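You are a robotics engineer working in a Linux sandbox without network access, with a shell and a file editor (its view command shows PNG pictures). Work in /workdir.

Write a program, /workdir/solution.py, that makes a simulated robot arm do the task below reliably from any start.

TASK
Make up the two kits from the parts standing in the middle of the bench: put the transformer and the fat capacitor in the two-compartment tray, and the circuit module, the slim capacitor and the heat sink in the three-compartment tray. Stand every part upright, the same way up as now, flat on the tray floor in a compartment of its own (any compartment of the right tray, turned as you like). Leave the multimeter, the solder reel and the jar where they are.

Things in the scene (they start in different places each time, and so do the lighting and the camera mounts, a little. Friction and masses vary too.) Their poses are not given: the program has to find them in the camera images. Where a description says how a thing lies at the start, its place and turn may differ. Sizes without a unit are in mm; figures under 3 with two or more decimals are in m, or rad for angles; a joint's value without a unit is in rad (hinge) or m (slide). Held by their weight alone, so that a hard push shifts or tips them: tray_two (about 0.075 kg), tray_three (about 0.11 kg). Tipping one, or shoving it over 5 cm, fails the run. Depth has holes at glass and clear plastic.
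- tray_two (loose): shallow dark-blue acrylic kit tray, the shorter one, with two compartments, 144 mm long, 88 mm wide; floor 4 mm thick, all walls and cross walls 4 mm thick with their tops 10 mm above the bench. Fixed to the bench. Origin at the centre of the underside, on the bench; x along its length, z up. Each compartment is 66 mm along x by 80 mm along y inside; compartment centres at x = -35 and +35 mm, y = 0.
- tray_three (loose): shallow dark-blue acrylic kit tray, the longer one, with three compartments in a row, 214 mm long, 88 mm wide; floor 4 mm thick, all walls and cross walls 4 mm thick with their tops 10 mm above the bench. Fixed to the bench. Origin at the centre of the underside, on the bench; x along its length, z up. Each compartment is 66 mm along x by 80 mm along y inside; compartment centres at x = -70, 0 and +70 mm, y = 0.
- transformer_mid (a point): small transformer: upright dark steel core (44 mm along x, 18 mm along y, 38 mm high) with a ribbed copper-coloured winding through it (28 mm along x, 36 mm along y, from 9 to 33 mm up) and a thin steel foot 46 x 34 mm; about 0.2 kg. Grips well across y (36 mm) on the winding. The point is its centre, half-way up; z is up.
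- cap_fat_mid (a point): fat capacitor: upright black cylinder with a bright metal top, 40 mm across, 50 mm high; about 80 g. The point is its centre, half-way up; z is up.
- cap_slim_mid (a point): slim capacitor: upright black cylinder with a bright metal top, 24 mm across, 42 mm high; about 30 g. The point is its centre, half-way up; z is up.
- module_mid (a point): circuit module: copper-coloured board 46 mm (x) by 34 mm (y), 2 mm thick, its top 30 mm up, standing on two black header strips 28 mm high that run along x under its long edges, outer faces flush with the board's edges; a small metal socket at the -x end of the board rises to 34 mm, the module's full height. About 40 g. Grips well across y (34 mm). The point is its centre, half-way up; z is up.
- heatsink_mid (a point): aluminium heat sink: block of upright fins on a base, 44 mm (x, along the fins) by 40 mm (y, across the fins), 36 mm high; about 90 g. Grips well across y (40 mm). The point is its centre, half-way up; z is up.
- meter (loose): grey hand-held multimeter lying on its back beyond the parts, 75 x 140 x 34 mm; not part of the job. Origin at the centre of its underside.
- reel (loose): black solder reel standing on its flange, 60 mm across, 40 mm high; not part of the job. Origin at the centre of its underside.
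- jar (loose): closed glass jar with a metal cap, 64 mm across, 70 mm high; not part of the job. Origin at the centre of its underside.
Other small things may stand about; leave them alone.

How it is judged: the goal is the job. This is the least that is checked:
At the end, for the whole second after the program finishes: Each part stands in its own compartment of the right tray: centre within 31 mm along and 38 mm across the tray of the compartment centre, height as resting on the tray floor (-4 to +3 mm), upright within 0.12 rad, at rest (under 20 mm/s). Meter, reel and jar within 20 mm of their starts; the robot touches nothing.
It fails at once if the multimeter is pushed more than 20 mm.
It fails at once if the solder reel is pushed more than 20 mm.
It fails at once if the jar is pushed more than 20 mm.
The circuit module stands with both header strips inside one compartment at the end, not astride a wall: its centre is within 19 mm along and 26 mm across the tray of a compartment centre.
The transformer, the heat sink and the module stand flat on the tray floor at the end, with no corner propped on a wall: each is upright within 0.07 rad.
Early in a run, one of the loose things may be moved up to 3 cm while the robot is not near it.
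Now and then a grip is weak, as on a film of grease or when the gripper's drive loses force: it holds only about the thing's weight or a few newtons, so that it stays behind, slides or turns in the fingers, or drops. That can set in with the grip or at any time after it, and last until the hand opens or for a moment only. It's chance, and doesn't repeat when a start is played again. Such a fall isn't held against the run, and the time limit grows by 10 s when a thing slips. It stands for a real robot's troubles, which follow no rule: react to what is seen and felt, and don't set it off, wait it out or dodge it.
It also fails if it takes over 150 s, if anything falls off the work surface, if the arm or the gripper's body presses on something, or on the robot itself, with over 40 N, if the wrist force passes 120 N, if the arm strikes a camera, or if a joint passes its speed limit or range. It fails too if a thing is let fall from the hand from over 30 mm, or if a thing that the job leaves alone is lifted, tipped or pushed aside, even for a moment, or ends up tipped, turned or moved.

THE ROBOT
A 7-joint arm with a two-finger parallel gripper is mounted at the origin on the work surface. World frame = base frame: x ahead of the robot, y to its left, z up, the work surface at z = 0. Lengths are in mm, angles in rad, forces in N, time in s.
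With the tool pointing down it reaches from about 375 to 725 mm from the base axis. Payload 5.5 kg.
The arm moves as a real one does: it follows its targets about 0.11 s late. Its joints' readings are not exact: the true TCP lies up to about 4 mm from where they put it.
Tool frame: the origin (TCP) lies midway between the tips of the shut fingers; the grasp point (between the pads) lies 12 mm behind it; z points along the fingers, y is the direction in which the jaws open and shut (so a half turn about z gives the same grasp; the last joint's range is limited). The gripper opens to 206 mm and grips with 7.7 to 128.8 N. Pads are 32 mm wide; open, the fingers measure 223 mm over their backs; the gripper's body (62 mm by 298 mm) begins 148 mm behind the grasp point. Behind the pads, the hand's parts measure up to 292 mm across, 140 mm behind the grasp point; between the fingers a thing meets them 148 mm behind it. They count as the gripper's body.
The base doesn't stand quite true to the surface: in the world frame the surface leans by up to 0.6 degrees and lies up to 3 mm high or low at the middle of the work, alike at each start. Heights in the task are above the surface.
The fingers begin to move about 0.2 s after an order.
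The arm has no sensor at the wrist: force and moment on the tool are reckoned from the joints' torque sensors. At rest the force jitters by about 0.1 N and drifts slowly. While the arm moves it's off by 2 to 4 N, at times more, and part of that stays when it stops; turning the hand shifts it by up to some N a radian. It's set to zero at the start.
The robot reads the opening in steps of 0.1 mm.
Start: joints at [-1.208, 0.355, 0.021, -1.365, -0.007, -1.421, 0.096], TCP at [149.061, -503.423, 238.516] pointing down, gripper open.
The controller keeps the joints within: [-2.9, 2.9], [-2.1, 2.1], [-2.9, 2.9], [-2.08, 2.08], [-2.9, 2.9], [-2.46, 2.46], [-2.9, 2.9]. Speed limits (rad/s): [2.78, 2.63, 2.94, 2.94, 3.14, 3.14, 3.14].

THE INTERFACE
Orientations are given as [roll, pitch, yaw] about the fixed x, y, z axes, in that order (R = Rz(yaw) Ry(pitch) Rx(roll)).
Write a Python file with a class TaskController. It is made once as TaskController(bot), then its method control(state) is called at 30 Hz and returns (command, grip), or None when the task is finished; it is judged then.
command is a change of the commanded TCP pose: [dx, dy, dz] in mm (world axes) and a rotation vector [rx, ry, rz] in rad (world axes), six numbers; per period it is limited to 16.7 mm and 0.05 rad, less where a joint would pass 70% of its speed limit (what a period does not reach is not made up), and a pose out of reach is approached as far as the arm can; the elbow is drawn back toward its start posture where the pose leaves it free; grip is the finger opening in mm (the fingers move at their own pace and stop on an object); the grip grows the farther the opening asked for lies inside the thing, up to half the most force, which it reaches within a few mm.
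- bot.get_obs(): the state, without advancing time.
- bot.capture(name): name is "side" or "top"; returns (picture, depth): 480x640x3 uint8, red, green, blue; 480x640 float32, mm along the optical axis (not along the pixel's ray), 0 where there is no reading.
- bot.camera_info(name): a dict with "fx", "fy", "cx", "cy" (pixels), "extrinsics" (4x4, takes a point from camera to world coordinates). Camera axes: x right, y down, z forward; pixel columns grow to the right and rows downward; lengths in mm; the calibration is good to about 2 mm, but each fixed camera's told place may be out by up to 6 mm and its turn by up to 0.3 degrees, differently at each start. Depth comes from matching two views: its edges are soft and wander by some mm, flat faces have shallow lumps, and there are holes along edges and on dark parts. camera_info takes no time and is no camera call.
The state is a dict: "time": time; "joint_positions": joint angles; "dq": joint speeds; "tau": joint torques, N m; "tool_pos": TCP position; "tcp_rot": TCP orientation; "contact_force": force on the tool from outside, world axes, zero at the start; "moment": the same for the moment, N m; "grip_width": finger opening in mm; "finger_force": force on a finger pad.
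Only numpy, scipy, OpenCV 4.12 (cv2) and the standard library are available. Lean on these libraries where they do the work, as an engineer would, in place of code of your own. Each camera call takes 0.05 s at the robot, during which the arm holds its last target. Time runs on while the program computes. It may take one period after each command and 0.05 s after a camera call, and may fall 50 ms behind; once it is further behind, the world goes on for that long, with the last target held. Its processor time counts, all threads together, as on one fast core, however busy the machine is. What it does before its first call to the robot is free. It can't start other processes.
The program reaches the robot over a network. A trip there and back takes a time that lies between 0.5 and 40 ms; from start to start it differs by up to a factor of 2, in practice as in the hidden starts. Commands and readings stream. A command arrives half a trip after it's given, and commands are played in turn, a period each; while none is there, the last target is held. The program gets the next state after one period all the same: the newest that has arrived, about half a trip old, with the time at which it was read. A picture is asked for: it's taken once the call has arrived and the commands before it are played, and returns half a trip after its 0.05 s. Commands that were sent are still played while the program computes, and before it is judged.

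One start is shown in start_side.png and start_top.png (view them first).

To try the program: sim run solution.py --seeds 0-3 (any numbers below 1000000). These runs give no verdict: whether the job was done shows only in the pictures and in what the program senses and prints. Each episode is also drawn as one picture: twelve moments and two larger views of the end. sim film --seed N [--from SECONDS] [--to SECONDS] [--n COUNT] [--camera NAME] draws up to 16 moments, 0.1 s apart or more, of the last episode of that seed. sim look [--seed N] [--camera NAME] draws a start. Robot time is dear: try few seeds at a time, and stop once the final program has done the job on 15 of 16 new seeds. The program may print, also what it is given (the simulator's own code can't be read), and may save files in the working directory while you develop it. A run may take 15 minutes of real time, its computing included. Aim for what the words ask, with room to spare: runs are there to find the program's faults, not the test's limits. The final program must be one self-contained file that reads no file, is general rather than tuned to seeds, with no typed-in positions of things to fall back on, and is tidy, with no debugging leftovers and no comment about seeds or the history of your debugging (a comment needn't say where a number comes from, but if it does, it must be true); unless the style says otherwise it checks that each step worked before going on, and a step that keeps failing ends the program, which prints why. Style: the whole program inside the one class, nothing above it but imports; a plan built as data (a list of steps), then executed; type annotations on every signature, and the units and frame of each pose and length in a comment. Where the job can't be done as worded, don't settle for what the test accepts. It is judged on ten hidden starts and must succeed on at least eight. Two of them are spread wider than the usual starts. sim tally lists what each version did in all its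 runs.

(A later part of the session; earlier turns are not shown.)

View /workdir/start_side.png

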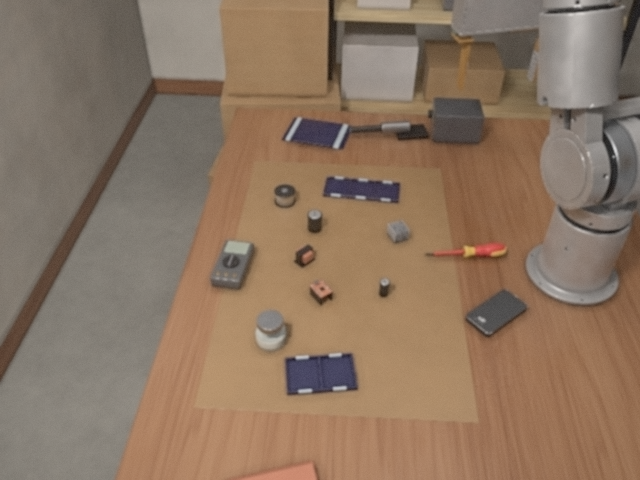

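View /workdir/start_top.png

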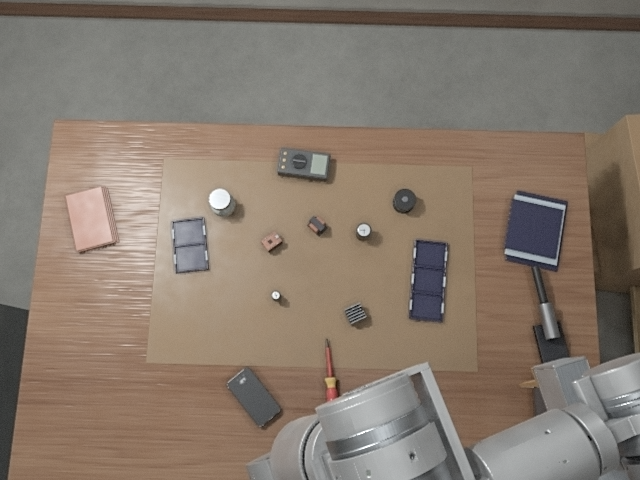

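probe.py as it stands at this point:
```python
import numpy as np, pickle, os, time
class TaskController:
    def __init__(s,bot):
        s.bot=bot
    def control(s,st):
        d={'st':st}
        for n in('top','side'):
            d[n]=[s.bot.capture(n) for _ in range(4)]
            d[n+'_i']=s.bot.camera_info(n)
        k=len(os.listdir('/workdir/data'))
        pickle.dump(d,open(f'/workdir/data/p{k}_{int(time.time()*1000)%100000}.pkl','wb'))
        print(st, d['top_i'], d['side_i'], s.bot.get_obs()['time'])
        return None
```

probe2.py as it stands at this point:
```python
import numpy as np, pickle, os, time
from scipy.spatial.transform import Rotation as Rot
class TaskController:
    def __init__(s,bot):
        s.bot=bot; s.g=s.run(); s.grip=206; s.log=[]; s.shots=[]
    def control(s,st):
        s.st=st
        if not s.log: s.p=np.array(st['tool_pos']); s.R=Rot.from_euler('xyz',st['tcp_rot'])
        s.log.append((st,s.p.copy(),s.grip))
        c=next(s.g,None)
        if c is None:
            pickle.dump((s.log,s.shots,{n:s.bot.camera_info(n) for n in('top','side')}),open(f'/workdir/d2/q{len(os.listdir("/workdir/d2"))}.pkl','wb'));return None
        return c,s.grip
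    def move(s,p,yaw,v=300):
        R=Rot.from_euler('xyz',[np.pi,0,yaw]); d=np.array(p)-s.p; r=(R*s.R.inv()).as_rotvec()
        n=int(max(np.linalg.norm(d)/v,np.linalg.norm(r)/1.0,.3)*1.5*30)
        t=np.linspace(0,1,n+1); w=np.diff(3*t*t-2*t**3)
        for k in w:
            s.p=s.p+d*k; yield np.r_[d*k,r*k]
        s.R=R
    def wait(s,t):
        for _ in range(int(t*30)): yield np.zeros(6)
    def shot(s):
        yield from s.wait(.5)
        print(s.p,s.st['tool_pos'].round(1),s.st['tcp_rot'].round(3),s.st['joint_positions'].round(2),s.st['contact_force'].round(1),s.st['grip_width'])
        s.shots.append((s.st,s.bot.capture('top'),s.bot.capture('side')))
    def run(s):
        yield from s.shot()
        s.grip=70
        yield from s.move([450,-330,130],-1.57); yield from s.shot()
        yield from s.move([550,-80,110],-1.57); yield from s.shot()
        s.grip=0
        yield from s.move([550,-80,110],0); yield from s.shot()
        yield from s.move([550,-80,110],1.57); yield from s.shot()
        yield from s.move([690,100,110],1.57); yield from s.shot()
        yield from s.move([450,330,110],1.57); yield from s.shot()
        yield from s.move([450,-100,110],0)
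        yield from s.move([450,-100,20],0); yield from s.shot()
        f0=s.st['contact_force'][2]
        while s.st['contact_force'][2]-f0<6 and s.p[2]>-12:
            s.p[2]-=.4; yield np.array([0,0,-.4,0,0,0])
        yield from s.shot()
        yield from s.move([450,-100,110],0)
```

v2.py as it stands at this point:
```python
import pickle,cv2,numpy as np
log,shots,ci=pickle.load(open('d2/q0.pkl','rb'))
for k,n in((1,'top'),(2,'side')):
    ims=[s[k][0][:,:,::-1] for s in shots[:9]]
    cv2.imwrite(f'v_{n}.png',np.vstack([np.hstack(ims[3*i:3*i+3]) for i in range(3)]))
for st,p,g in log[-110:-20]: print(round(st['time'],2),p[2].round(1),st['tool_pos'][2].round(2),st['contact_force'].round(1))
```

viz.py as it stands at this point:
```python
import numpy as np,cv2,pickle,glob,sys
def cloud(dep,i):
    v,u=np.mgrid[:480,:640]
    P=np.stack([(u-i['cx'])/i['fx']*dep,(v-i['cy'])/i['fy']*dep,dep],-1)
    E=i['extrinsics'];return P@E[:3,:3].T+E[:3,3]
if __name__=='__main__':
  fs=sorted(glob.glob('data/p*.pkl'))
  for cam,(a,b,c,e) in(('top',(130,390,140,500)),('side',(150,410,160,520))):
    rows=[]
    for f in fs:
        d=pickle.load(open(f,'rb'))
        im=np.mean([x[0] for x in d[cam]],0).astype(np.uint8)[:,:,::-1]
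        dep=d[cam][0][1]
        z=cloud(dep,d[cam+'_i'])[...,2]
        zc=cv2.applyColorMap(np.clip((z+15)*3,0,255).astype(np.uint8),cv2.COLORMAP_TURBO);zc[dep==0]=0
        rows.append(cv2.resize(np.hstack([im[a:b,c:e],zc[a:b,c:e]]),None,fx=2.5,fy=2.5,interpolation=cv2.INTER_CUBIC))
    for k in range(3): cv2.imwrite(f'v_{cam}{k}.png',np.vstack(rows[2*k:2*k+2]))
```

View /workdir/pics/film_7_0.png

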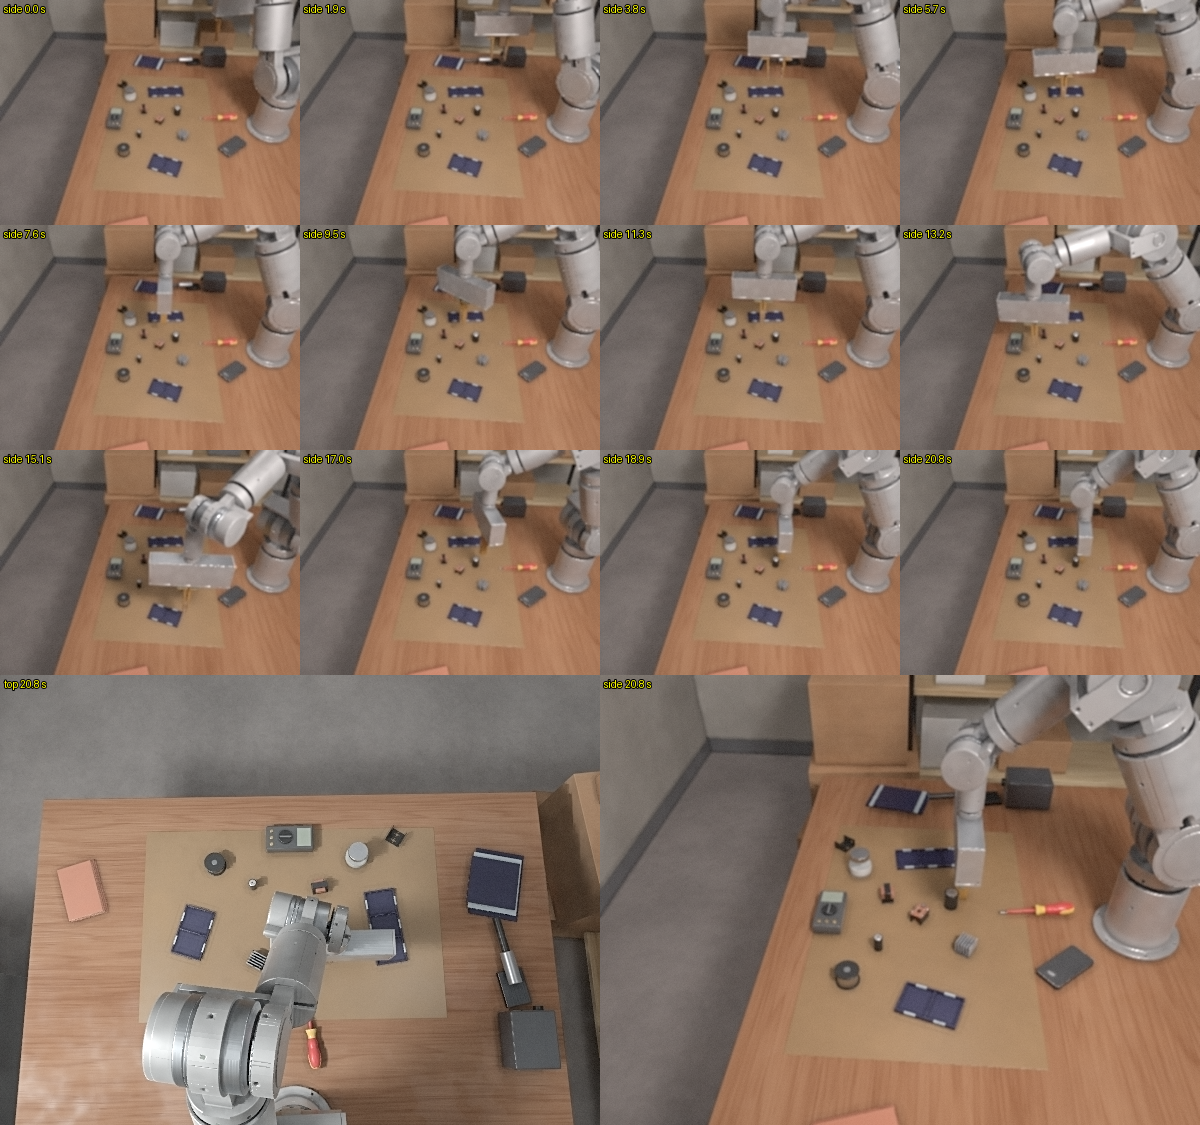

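```bash
cd /workdir; python3 - <<'E'
s=open('probe2.py').read()
i=s.index("        yield from s.move([450,-100,110],0)\n")
s=s[:i]+'''        yield from s.move([480,-170,110],1.57)
        yield from s.move([480,-170,8],1.57); yield from s.shot()
        f0=s.st['contact_force'][2]
        while s.st['contact_force'][2]-f0<5 and s.p[2]>-8:
            s.p[2]-=.1; yield np.array([0,0,-.1,0,0,0])
        yield from s.wait(.5)
        yield from s.move([480,-170,110],1.57)
'''
open('probe2.py','w').write(s)
E
sim run probe2.py --seeds 0; sed -i 's/-110:-20/-110:-10/' v2.py; python3 v2.py
```

View /workdir/v_top.png

View /workdir/v_side.png

```text
seed 0: ran (24.4 s)
  peaks (forces smoothed over 0.04 s; joint_speed as a share of its limit): {'wrist_N': 23.5, 'joint_speed': 0.31}
  printed:
    [ 148.97757571 -503.02023218  238.10103248] [ 149.  -503.   238.1] [-3.142e+00  1.000e-03 -1.283e+00] [-1.21  0.36  0.02 -1.37 -0.01 -1.42  0.1 ] [-0.  0. -0.] 205.547
    [ 450. -330.  130.] [ 450.3 -330.4  130.7] [-3.142e+00 -1.000e-03 -1.570e+00] [-0.59  0.48  0.06 -1.48 -0.03 -1.18  1.05] [ 1.  -0.  -0.7] 69.978
    [550. -80. 110.] [550.8 -81.9 110.6] [-3.140e+00 -2.000e-03 -1.571e+00] [-0.11  0.49  0.08 -1.52 -0.04 -1.13  1.54] [ 0.6  0.1 -0.7] 69.978
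    [550. -80. 110.] [549.7 -80.6 111. ] [ 3.141e+00 -1.000e-03  0.000e+00] [-0.21  0.46  0.21 -1.57 -0.1  -1.13  0.03] [-4.8 -1.7 -1.5] 0.428
    [550. -80. 110.] [551.4 -80.5 112.5] [ 3.137 -0.     1.57 ] [-0.24  0.45  0.26 -1.58 -0.12 -1.13 -1.52] [-4.2 -8.7  0. ] 0.428
    [690. 100. 110.] [689.6  97.4 109.2] [-3.140e+00  2.000e-03  1.568e+00] [ 0.07  0.76  0.29 -1.03 -0.21 -1.38 -1.24] [-3.2 -7.9 -0.4] 0.428
    [450. 330. 110.] [450.  327.9 111.6] [ 3.141e+00 -1.000e-03  1.567e+00] [ 0.63  0.48  0.12 -1.53 -0.06 -1.13 -0.8 ] [-4.  -9.6 -0.9] 0.428
    [ 480. -170.    8.] [ 479.7 -169.9    8.3] [-3.141e+00 -2.000e-03  1.571e+00] [-0.19  0.57 -0.08 -1.74  0.06 -0.84 -1.88] [-4.5 -9.8 -0.6] 0.428
seed 0 drawn, picture: /workdir/pics/film_8_0.png
1 run
Traceback (most recent call last):
  File "/workdir/v2.py", line 5, in <module>
    cv2.imwrite(f'v_{n}.png',np.vstack([np.hstack(ims[3*i:3*i+3]) for i in range(3)]))
                             ~~~~~~~~~^^^^^^^^^^^^^^^^^^^^^^^^^^^^^^^^^^^^^^^^^^^^^^^
ValueError: all the input array dimensions except for the concatenation axis must match exactly, but along dimension 1, the array at index 0 has size 1920 and the array at index 2 has size 1280
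```

```text
The path /workdir/v_top.png does not exist. Please provide a valid path.
```

```text
The path /workdir/v_side.png does not exist. Please provide a valid path.
```

```bash
cd /workdir; sed -i 's/for s in shots\[:9\]/for s in (shots+shots)[:9]/' v2.py; python3 v2.py
```

View /workdir/v_top.png

View /workdir/v_side.png

```text
19.44 6.1 8.18 [-4.5 -9.7 -1. ]
19.48 6.0 8.05 [-4.4 -9.6 -0.9]
19.51 5.9 7.9 [-4.2 -9.6 -0.8]
19.54 5.8 7.75 [-3.8 -9.4 -0.5]
19.57 5.7 7.61 [-3.6 -9.2 -0.5]
19.61 5.6 7.47 [-3.5 -9.1 -0.5]
19.64 5.5 7.38 [-3.6 -9.  -0.3]
19.68 5.4 7.29 [-3.6 -9.1 -0.3]
19.71 5.3 7.23 [-3.5 -9.1 -0.1]
19.74 5.2 7.19 [-3.5 -9.1 -0. ]
19.77 5.1 7.13 [-3.5 -9.1 -0. ]
19.81 5.0 7.09 [-3.4 -9.2 -0.1]
19.84 4.9 7.04 [-3.5 -9.1 -0.1]
19.88 4.8 7.0 [-3.6 -9.1 -0.1]
19.91 4.7 6.9 [-3.5 -9.2  0.1]
19.94 4.6 6.73 [-3.5 -9.1  0.2]
19.98 4.5 6.49 [-3.5 -9.2  0.3]
20.01 4.4 6.21 [-3.5 -9.   0.3]
20.04 4.3 5.92 [-3.5 -8.8  0.5]
20.07 4.2 5.63 [-3.2 -8.6  0.4]
20.11 4.1 5.35 [-3.2 -8.8  0.5]
20.14 4.0 5.11 [-3.3 -8.7  0.4]
20.18 3.9 4.9 [-3.1 -8.7  0.6]
20.21 3.8 4.72 [-3.3 -8.7  0.4]
20.24 3.7 4.57 [-3.3 -8.8  0.5]
20.27 3.6 4.44 [-3.2 -9.   0.4]
20.31 3.5 4.32 [-3.3 -8.9  0.4]
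20.34 3.4 4.21 [-3.2 -9.   0.5]
20.38 3.3 4.12 [-3.3 -9.1  0.5]
20.41 3.2 4.02 [-3.3 -9.   0.5]
20.44 3.1 3.92 [-3.  -9.1  0.6]
20.48 3.0 3.82 [-2.9 -9.1  0.4]
20.51 2.9 3.71 [-2.9 -9.1  0.4]
20.54 2.8 3.61 [-2.9 -9.1  0.6]
20.57 2.7 3.5 [-2.9 -9.1  0.5]
20.61 2.6 3.4 [-2.9 -9.   0.5]
20.64 2.5 3.3 [-2.7 -9.2  0.3]
20.68 2.4 3.19 [-2.8 -9.1  0.4]
20.71 2.3 3.09 [-2.8 -8.9  0.3]
20.74 2.2 2.98 [-2.8 -9.   0.5]
20.77 2.1 2.88 [-2.8 -8.9  0.6]
20.81 2.0 2.77 [-3.  -9.   0.6]
20.84 1.9 2.67 [-2.9 -9.1  0.6]
20.88 1.8 2.58 [-2.9 -9.1  0.7]
20.91 1.7 2.48 [-3.1 -9.   0.4]
20.94 1.6 2.38 [-3.1 -9.1  0.4]
20.98 1.5 2.28 [-3.  -9.   0.6]
21.01 1.4 2.18 [-3.1 -8.9  0.7]
21.04 1.3 2.08 [-3.1 -9.   0.6]
21.07 1.2 1.97 [-3.  -9.   0.6]
21.11 1.1 1.88 [-3.1 -9.1  0.7]
21.14 1.0 1.77 [-3.1 -9.   0.8]
21.18 0.9 1.67 [-3.2 -9.   0.8]
21.21 0.8 1.58 [-3.2 -9.   0.8]
21.24 0.7 1.48 [-3.2 -9.   0.9]
21.27 0.6 1.38 [-3.1 -8.9  0.9]
21.31 0.5 1.27 [-3.4 -8.8  0.8]
21.34 0.4 1.17 [-3.3 -8.8  1. ]
21.38 0.3 1.08 [-3.3 -8.8  1.1]
21.41 0.2 0.98 [-3.2 -8.7  1.2]
21.44 0.1 0.88 [-3.3 -8.6  1. ]
21.48 -0.0 0.77 [-3.3 -8.6  0.9]
21.51 -0.1 0.67 [-3.3 -8.5  0.9]
21.54 -0.2 0.57 [-3.2 -8.6  0.9]
21.57 -0.3 0.46 [-3.1 -8.6  0.7]
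21.61 -0.4 0.38 [-3.2 -8.6  0.7]
21.64 -0.5 0.28 [-3.2 -8.6  0.5]
21.68 -0.6 0.17 [-3.1 -8.6  0.4]
21.71 -0.7 0.08 [-3.2 -8.6  0.5]
21.74 -0.8 -0.02 [-3.1 -8.5  0.5]
21.77 -0.9 -0.12 [-3.  -8.4  0.6]
21.81 -1.0 -0.23 [-3.  -8.4  0.7]
21.84 -1.1 -0.33 [-3.  -8.4  0.7]
21.88 -1.2 -0.42 [-3.1 -8.6  0.7]
21.91 -1.3 -0.53 [-3.1 -8.5  0.8]
21.94 -1.4 -0.63 [-3.1 -8.4  0.8]
21.98 -1.5 -0.73 [-3.2 -8.4  0.8]
22.01 -1.6 -0.83 [-3.4 -8.2  2.7]
22.04 -1.7 -0.86 [-4.3 -6.8 12.3]
22.07 -1.7 -0.87 [-4.6 -6.5 13.6]
22.11 -1.7 -0.87 [-4.8 -6.5 14. ]
22.14 -1.7 -0.87 [-5.  -6.4 14.5]
22.18 -1.7 -0.88 [-5.3 -6.3 15. ]
22.21 -1.7 -0.88 [-5.5 -6.2 15.4]
22.24 -1.7 -0.88 [-5.8 -6.  16. ]
22.27 -1.7 -0.88 [-6.1 -5.9 16.6]
22.31 -1.7 -0.89 [-6.4 -5.7 17.3]
22.34 -1.7 -0.89 [-6.6 -5.5 17.9]
22.38 -1.7 -0.88 [-6.9 -5.3 18.5]
22.41 -1.7 -0.89 [-7.1 -5.2 19.1]
22.44 -1.7 -0.89 [-7.4 -5.  19.7]
22.48 -1.7 -0.9 [-7.6 -4.9 20.4]
22.51 -1.7 -0.9 [-8.  -4.6 21.1]
22.54 -1.7 -0.89 [-8.2 -4.6 21.8]
22.57 -0.4 -0.89 [-8.6 -4.3 22.3]
22.61 3.1 -0.9 [-8.9 -4.2 22.9]
22.64 8.6 -0.9 [-9.  -3.7 23.4]
22.68 15.8 -0.89 [-6.6 -3.4 19.7]
22.71 24.2 -0.5 [-2.1 -8.9 -2.8]
22.74 33.6 1.1 [-1.4 -8.6 -4.3]
```

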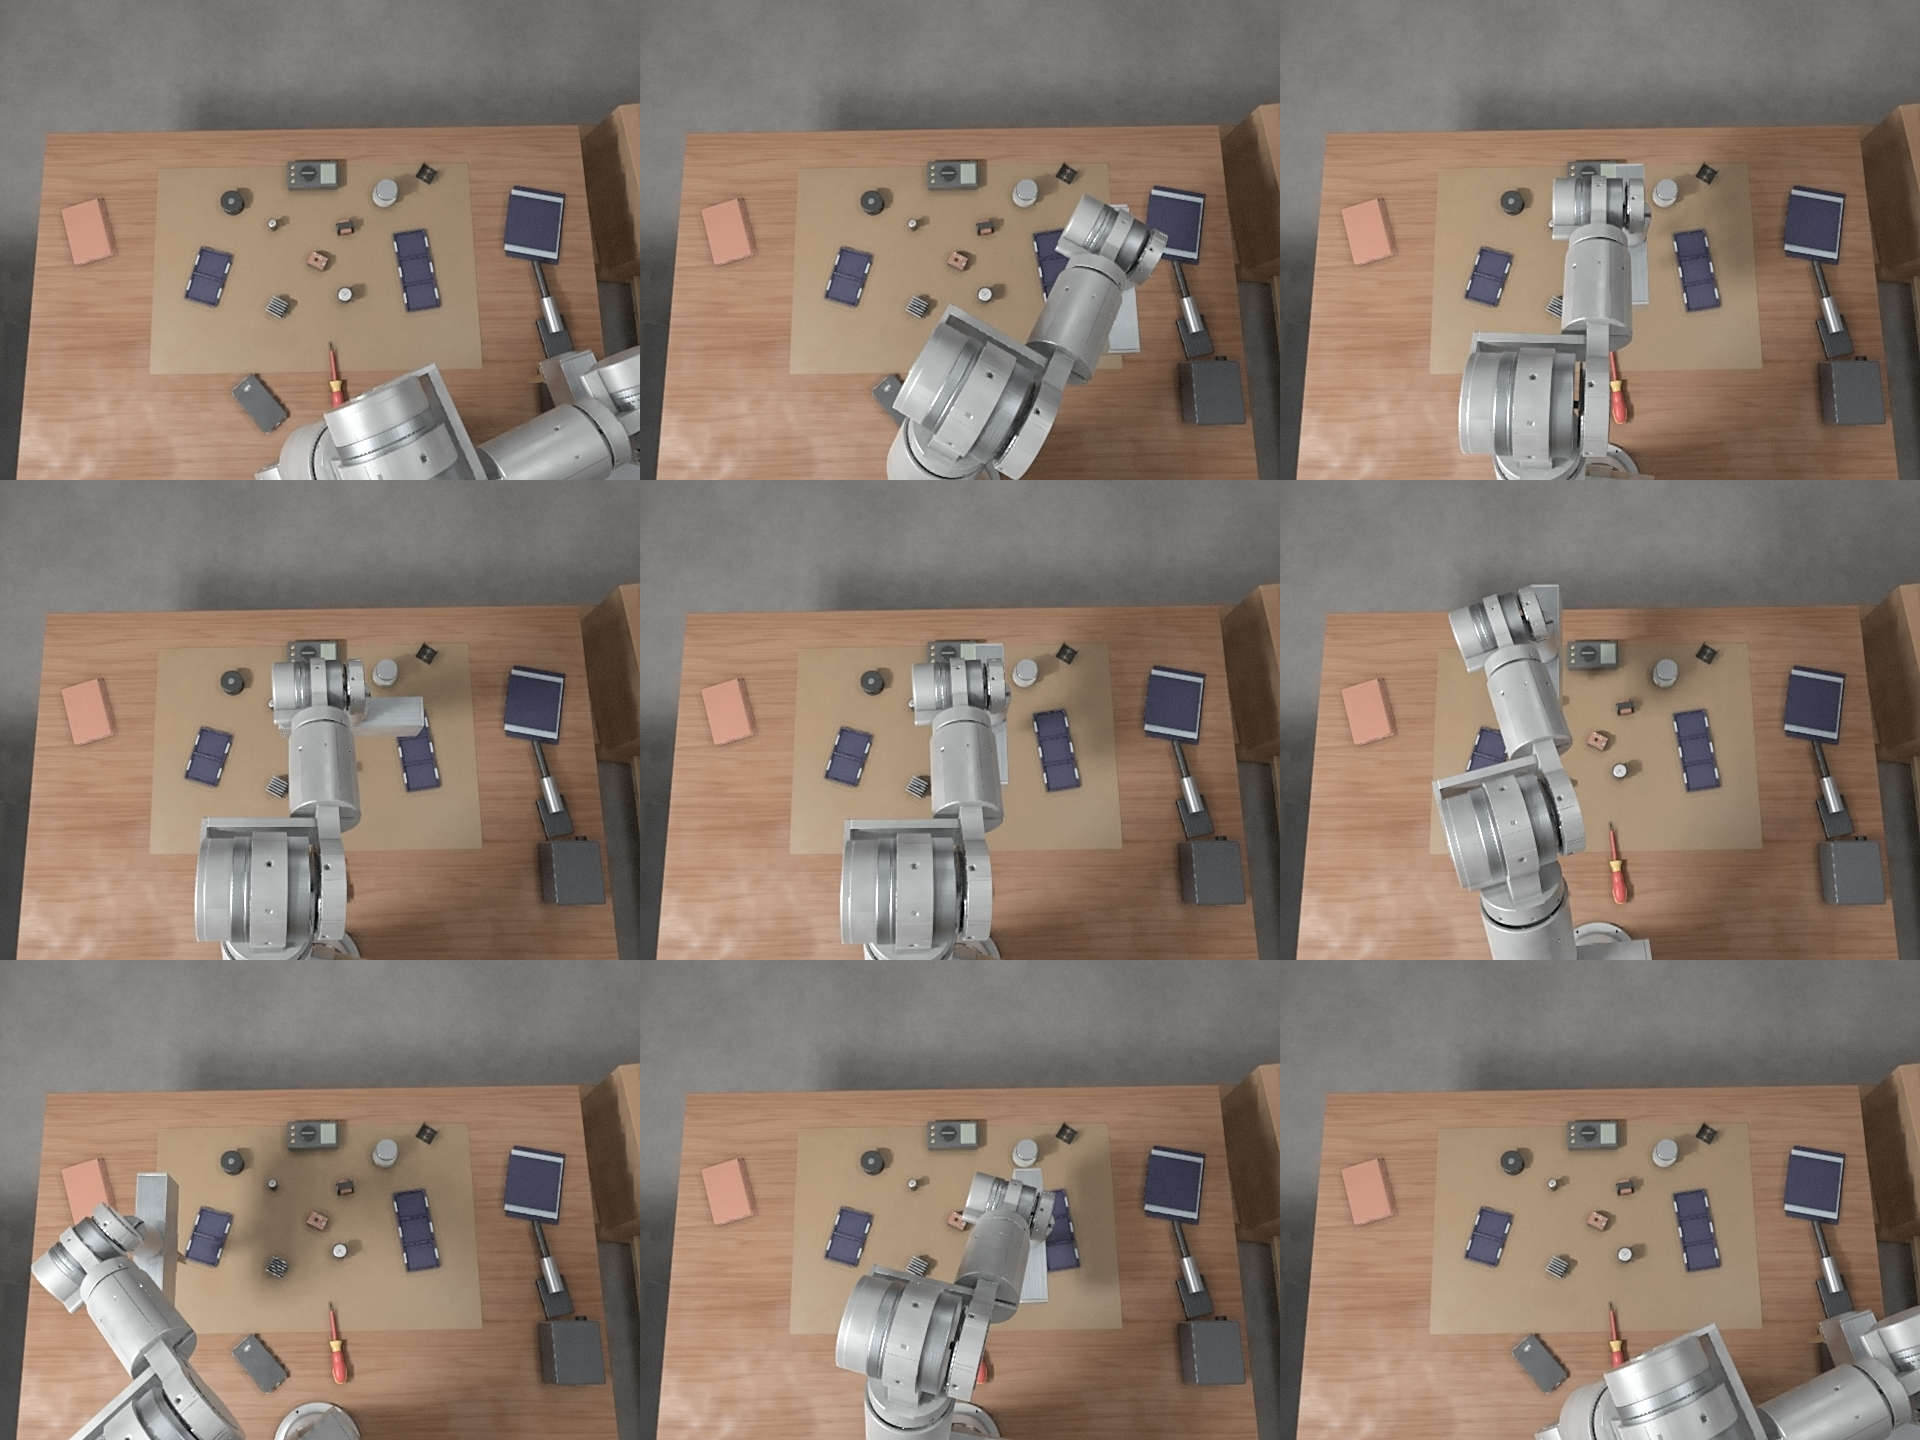

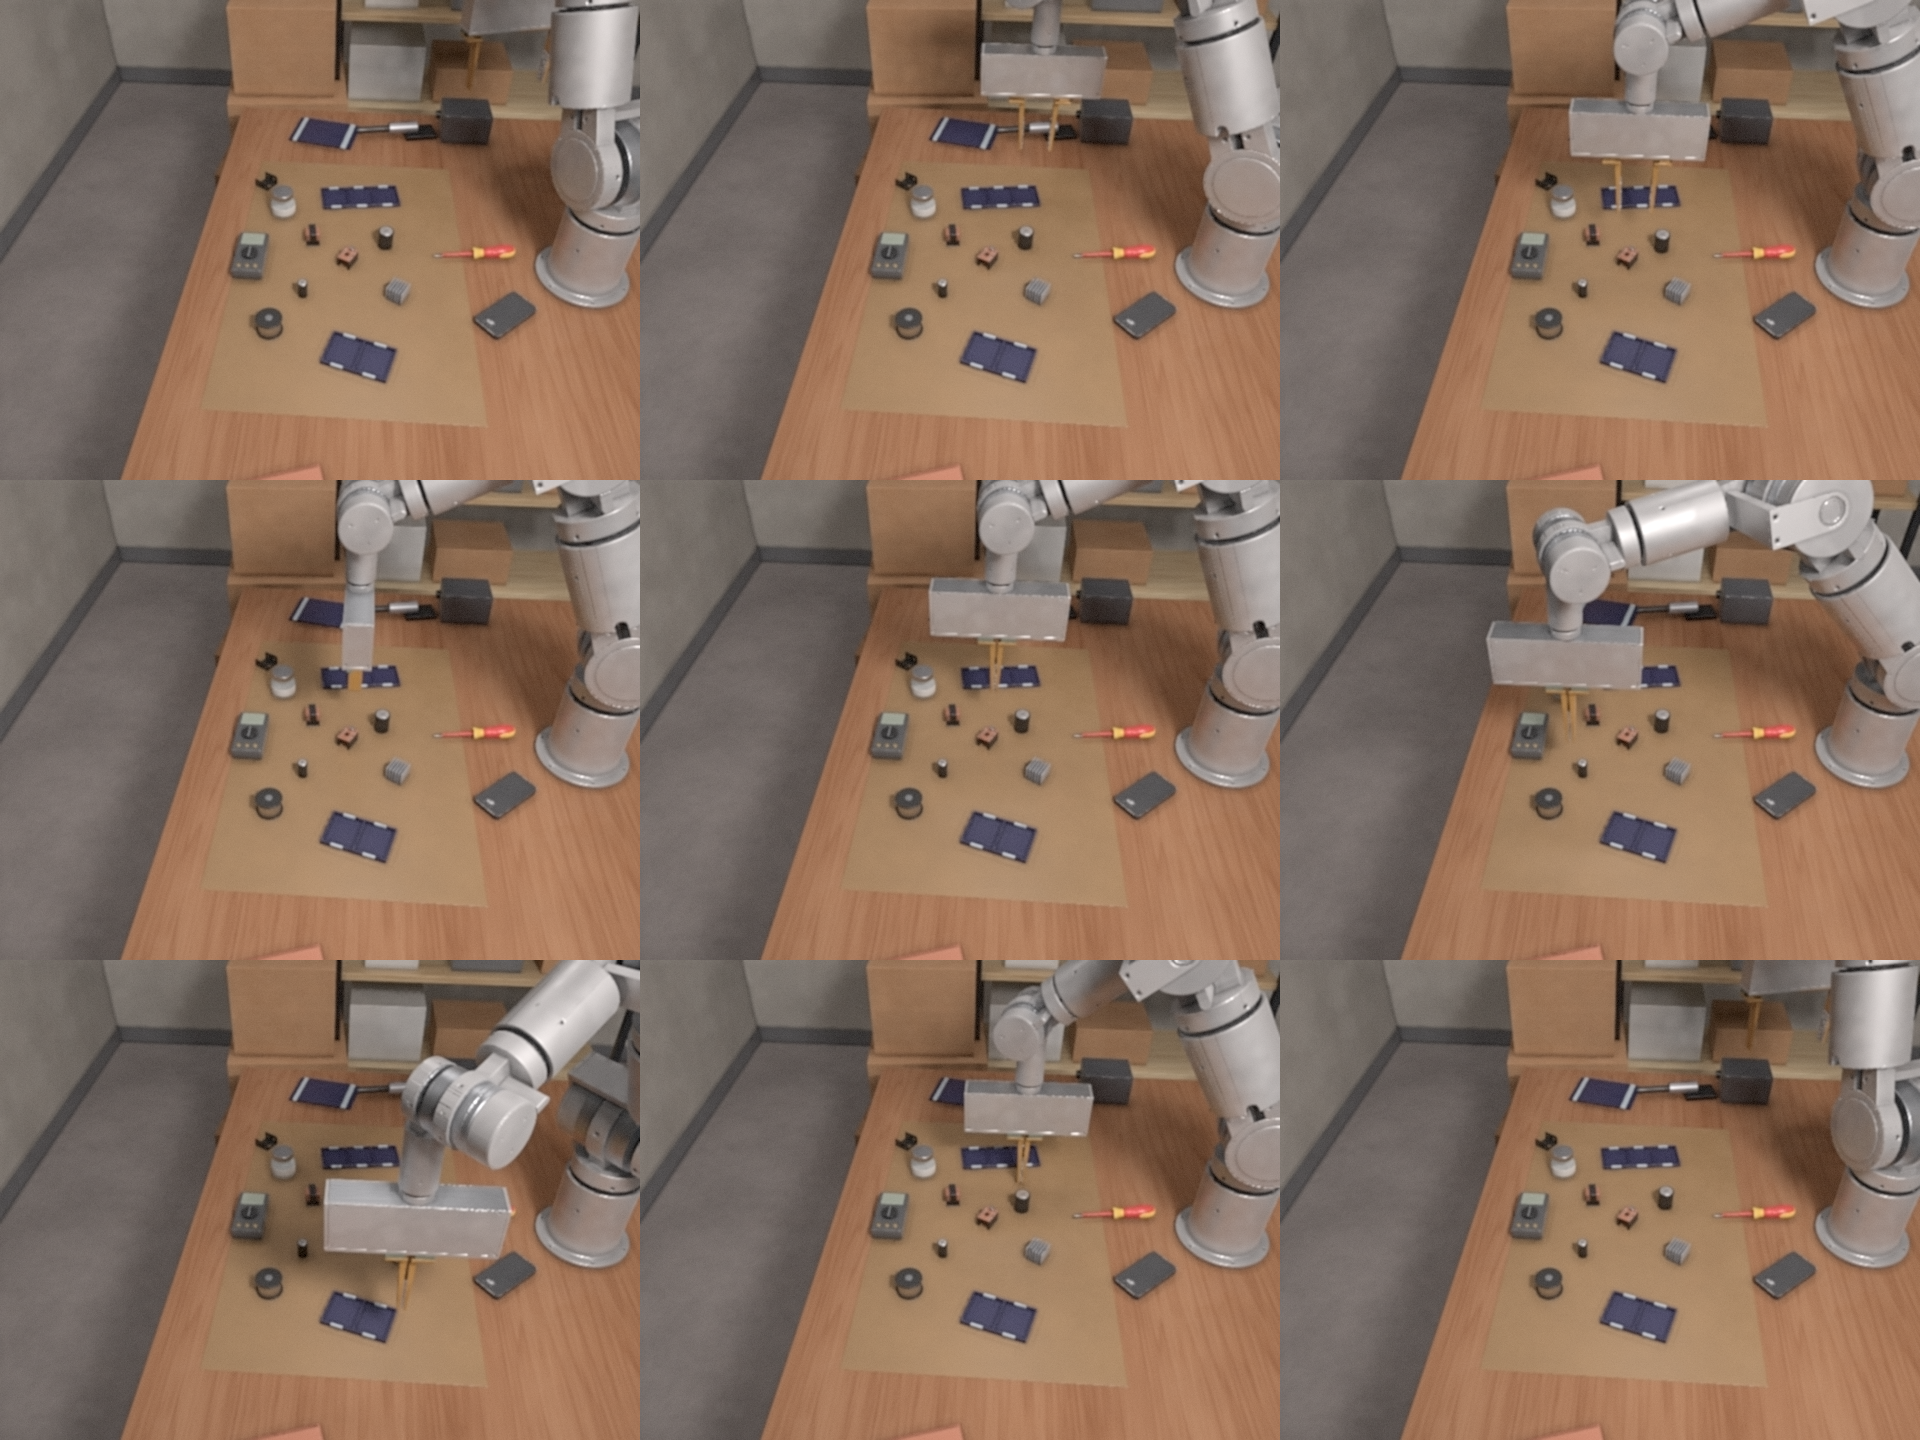

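```bash
cd /workdir; sed -i 's/print(st.*/pass/' probe.py; sim run probe.py --seeds 6-17 | grep -v peaks | tail -3; cat > v3.py <<'E'
import numpy as np,cv2,pickle,glob
from viz import cloud
from scipy import ndimage as ni
rows=[];full=[];orth=[]
for f in sorted(glob.glob('data/p*.pkl'),key=lambda f:int(f[6:].split('_')[0])):
    d=pickle.load(open(f,'rb'))
    im=np.mean([x[0] for x in d['top']],0).astype(np.uint8)[:,:,::-1]
    full.append(im[120:400,110:520])
    o=[]
    for c in('top','side'):
        i=d[c+'_i'];E=np.linalg.inv(i['extrinsics']);K=np.array([[i['fx'],0,i['cx']],[0,i['fy'],i['cy']],[0,0,1]])
        H=K@E[:3][:,[0,1,3]]@np.array([[0,-1,900],[-1,0,550],[0,0,1.]])
        o.append(cv2.warpPerspective(np.mean([x[0] for x in d[c]],0).astype(np.float32),H,(1100,750),flags=cv2.WARP_INVERSE_MAP|cv2.INTER_CUBIC))
    orth.append(o)
    P=cloud(np.median([x[1] for x in d['top']],0),d['top_i'])
    m=(P[...,0]>330)&(P[...,0]<720)&(abs(P[...,1])<300);z0=np.median(P[...,2][m])
    lab,n=ni.label((cv2.GaussianBlur(np.where(m,P[...,2]-z0,0),(0,0),1.5)>15)&m)
    t=[]
    for k in range(1,n+1):
        if 15<(lab==k).sum()<300:
            v,u=map(int,ni.center_of_mass(lab==k)); t.append(cv2.resize(im[v-16:v+16,u-16:u+16],None,fx=6,fy=6,interpolation=cv2.INTER_CUBIC))
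    t=(t+[np.zeros((192,192,3),np.uint8)]*7)[:7]; rows.append(np.hstack(t)); print(f,z0,im[300,300])
cv2.imwrite('v_a.png',np.vstack(rows[:7]))
cv2.imwrite('v_b.png',np.vstack([np.hstack(full[6+4*i:10+4*i]) for i in range(3)]))
# drift of a fixed feature (screwdriver) between starts
for c in(0,1):
    r=[]
    T=orth[0][c][570:690,530:640,0]-orth[0][c][570:690,530:640,2]*0-orth[0][c][570:690,530:640,1]
    for o in orth:
        I=o[c][545:715,505:665,0]-o[c][545:715,505:665,1]
        r.append(cv2.minMaxLoc(cv2.matchTemplate(I,T,cv2.TM_CCOEFF_NORMED))[3])
    r=np.array(r);print((r-r.mean(0)).round().T,r.std(0))
E
python3 v3.py
```

View /workdir/v_a.png

View /workdir/v_b.png

```text
seed 16: ran (1.91 s)
seed 17: ran (1.88 s)
12 run
data/p0_24719.pkl 9.055657592616853 [ 94 114 131]
data/p1_24870.pkl 10.032432401373626 [111 134 153]
data/p2_25004.pkl 1.4693598147159719 [119 146 169]
data/p3_25079.pkl 0.9395140154734918 [131 160 183]
data/p4_29914.pkl 10.064072565386482 [103 127 146]
data/p5_30028.pkl -6.765929948268081 [ 86 106 123]
data/p6_22730.pkl 2.3621890928200173 [113 135 156]
data/p7_23490.pkl -1.243165247392426 [113 139 162]
data/p8_23687.pkl 7.653716243027702 [108 133 153]
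data/p9_23703.pkl 6.50270863296555 [ 91 101 109]
data/p10_29163.pkl 0.19526113399774658 [106 131 152]
data/p11_29293.pkl 0.02023162893965491 [132 155 173]
data/p12_30296.pkl -3.5872067505099494 [105 129 150]
data/p13_30577.pkl 3.5297852918279204 [101 123 141]
data/p14_35622.pkl 8.607464294699412 [ 96 117 136]
data/p15_35799.pkl -0.5144937528348237 [112 135 155]
data/p16_36744.pkl -10.914373441809289 [109 133 154]
data/p17_37267.pkl 0.913868514089927 [113 137 158]
[[ -0.   6.  -2. -11.  -0.   1.   4.  -2.   6.   7.  -1.   4.  -2.  -2.
   -1.  -1.   8.  -6.]
 [ -7.  -0.  -4.   4.   1.   2.  -3.  -8.  -0.   2.   2.   8.  -2.  -5.
    3.   1.   2.   8.]] [4.6573982  4.32763158]
[[-12.   5.  -6.  -1.  -4.  -2.   1. -15.  12.  -2. -11.   6.   4.   2.
    4.  -2.  10.   6.]
 [-11.   3.   3.   4.  -1.  -1.  -2.  -4.   6.   2.   3.  -4.  -2.   7.
   -3.   7.  -4.   2.]] [7.19417631 4.54368372]
```

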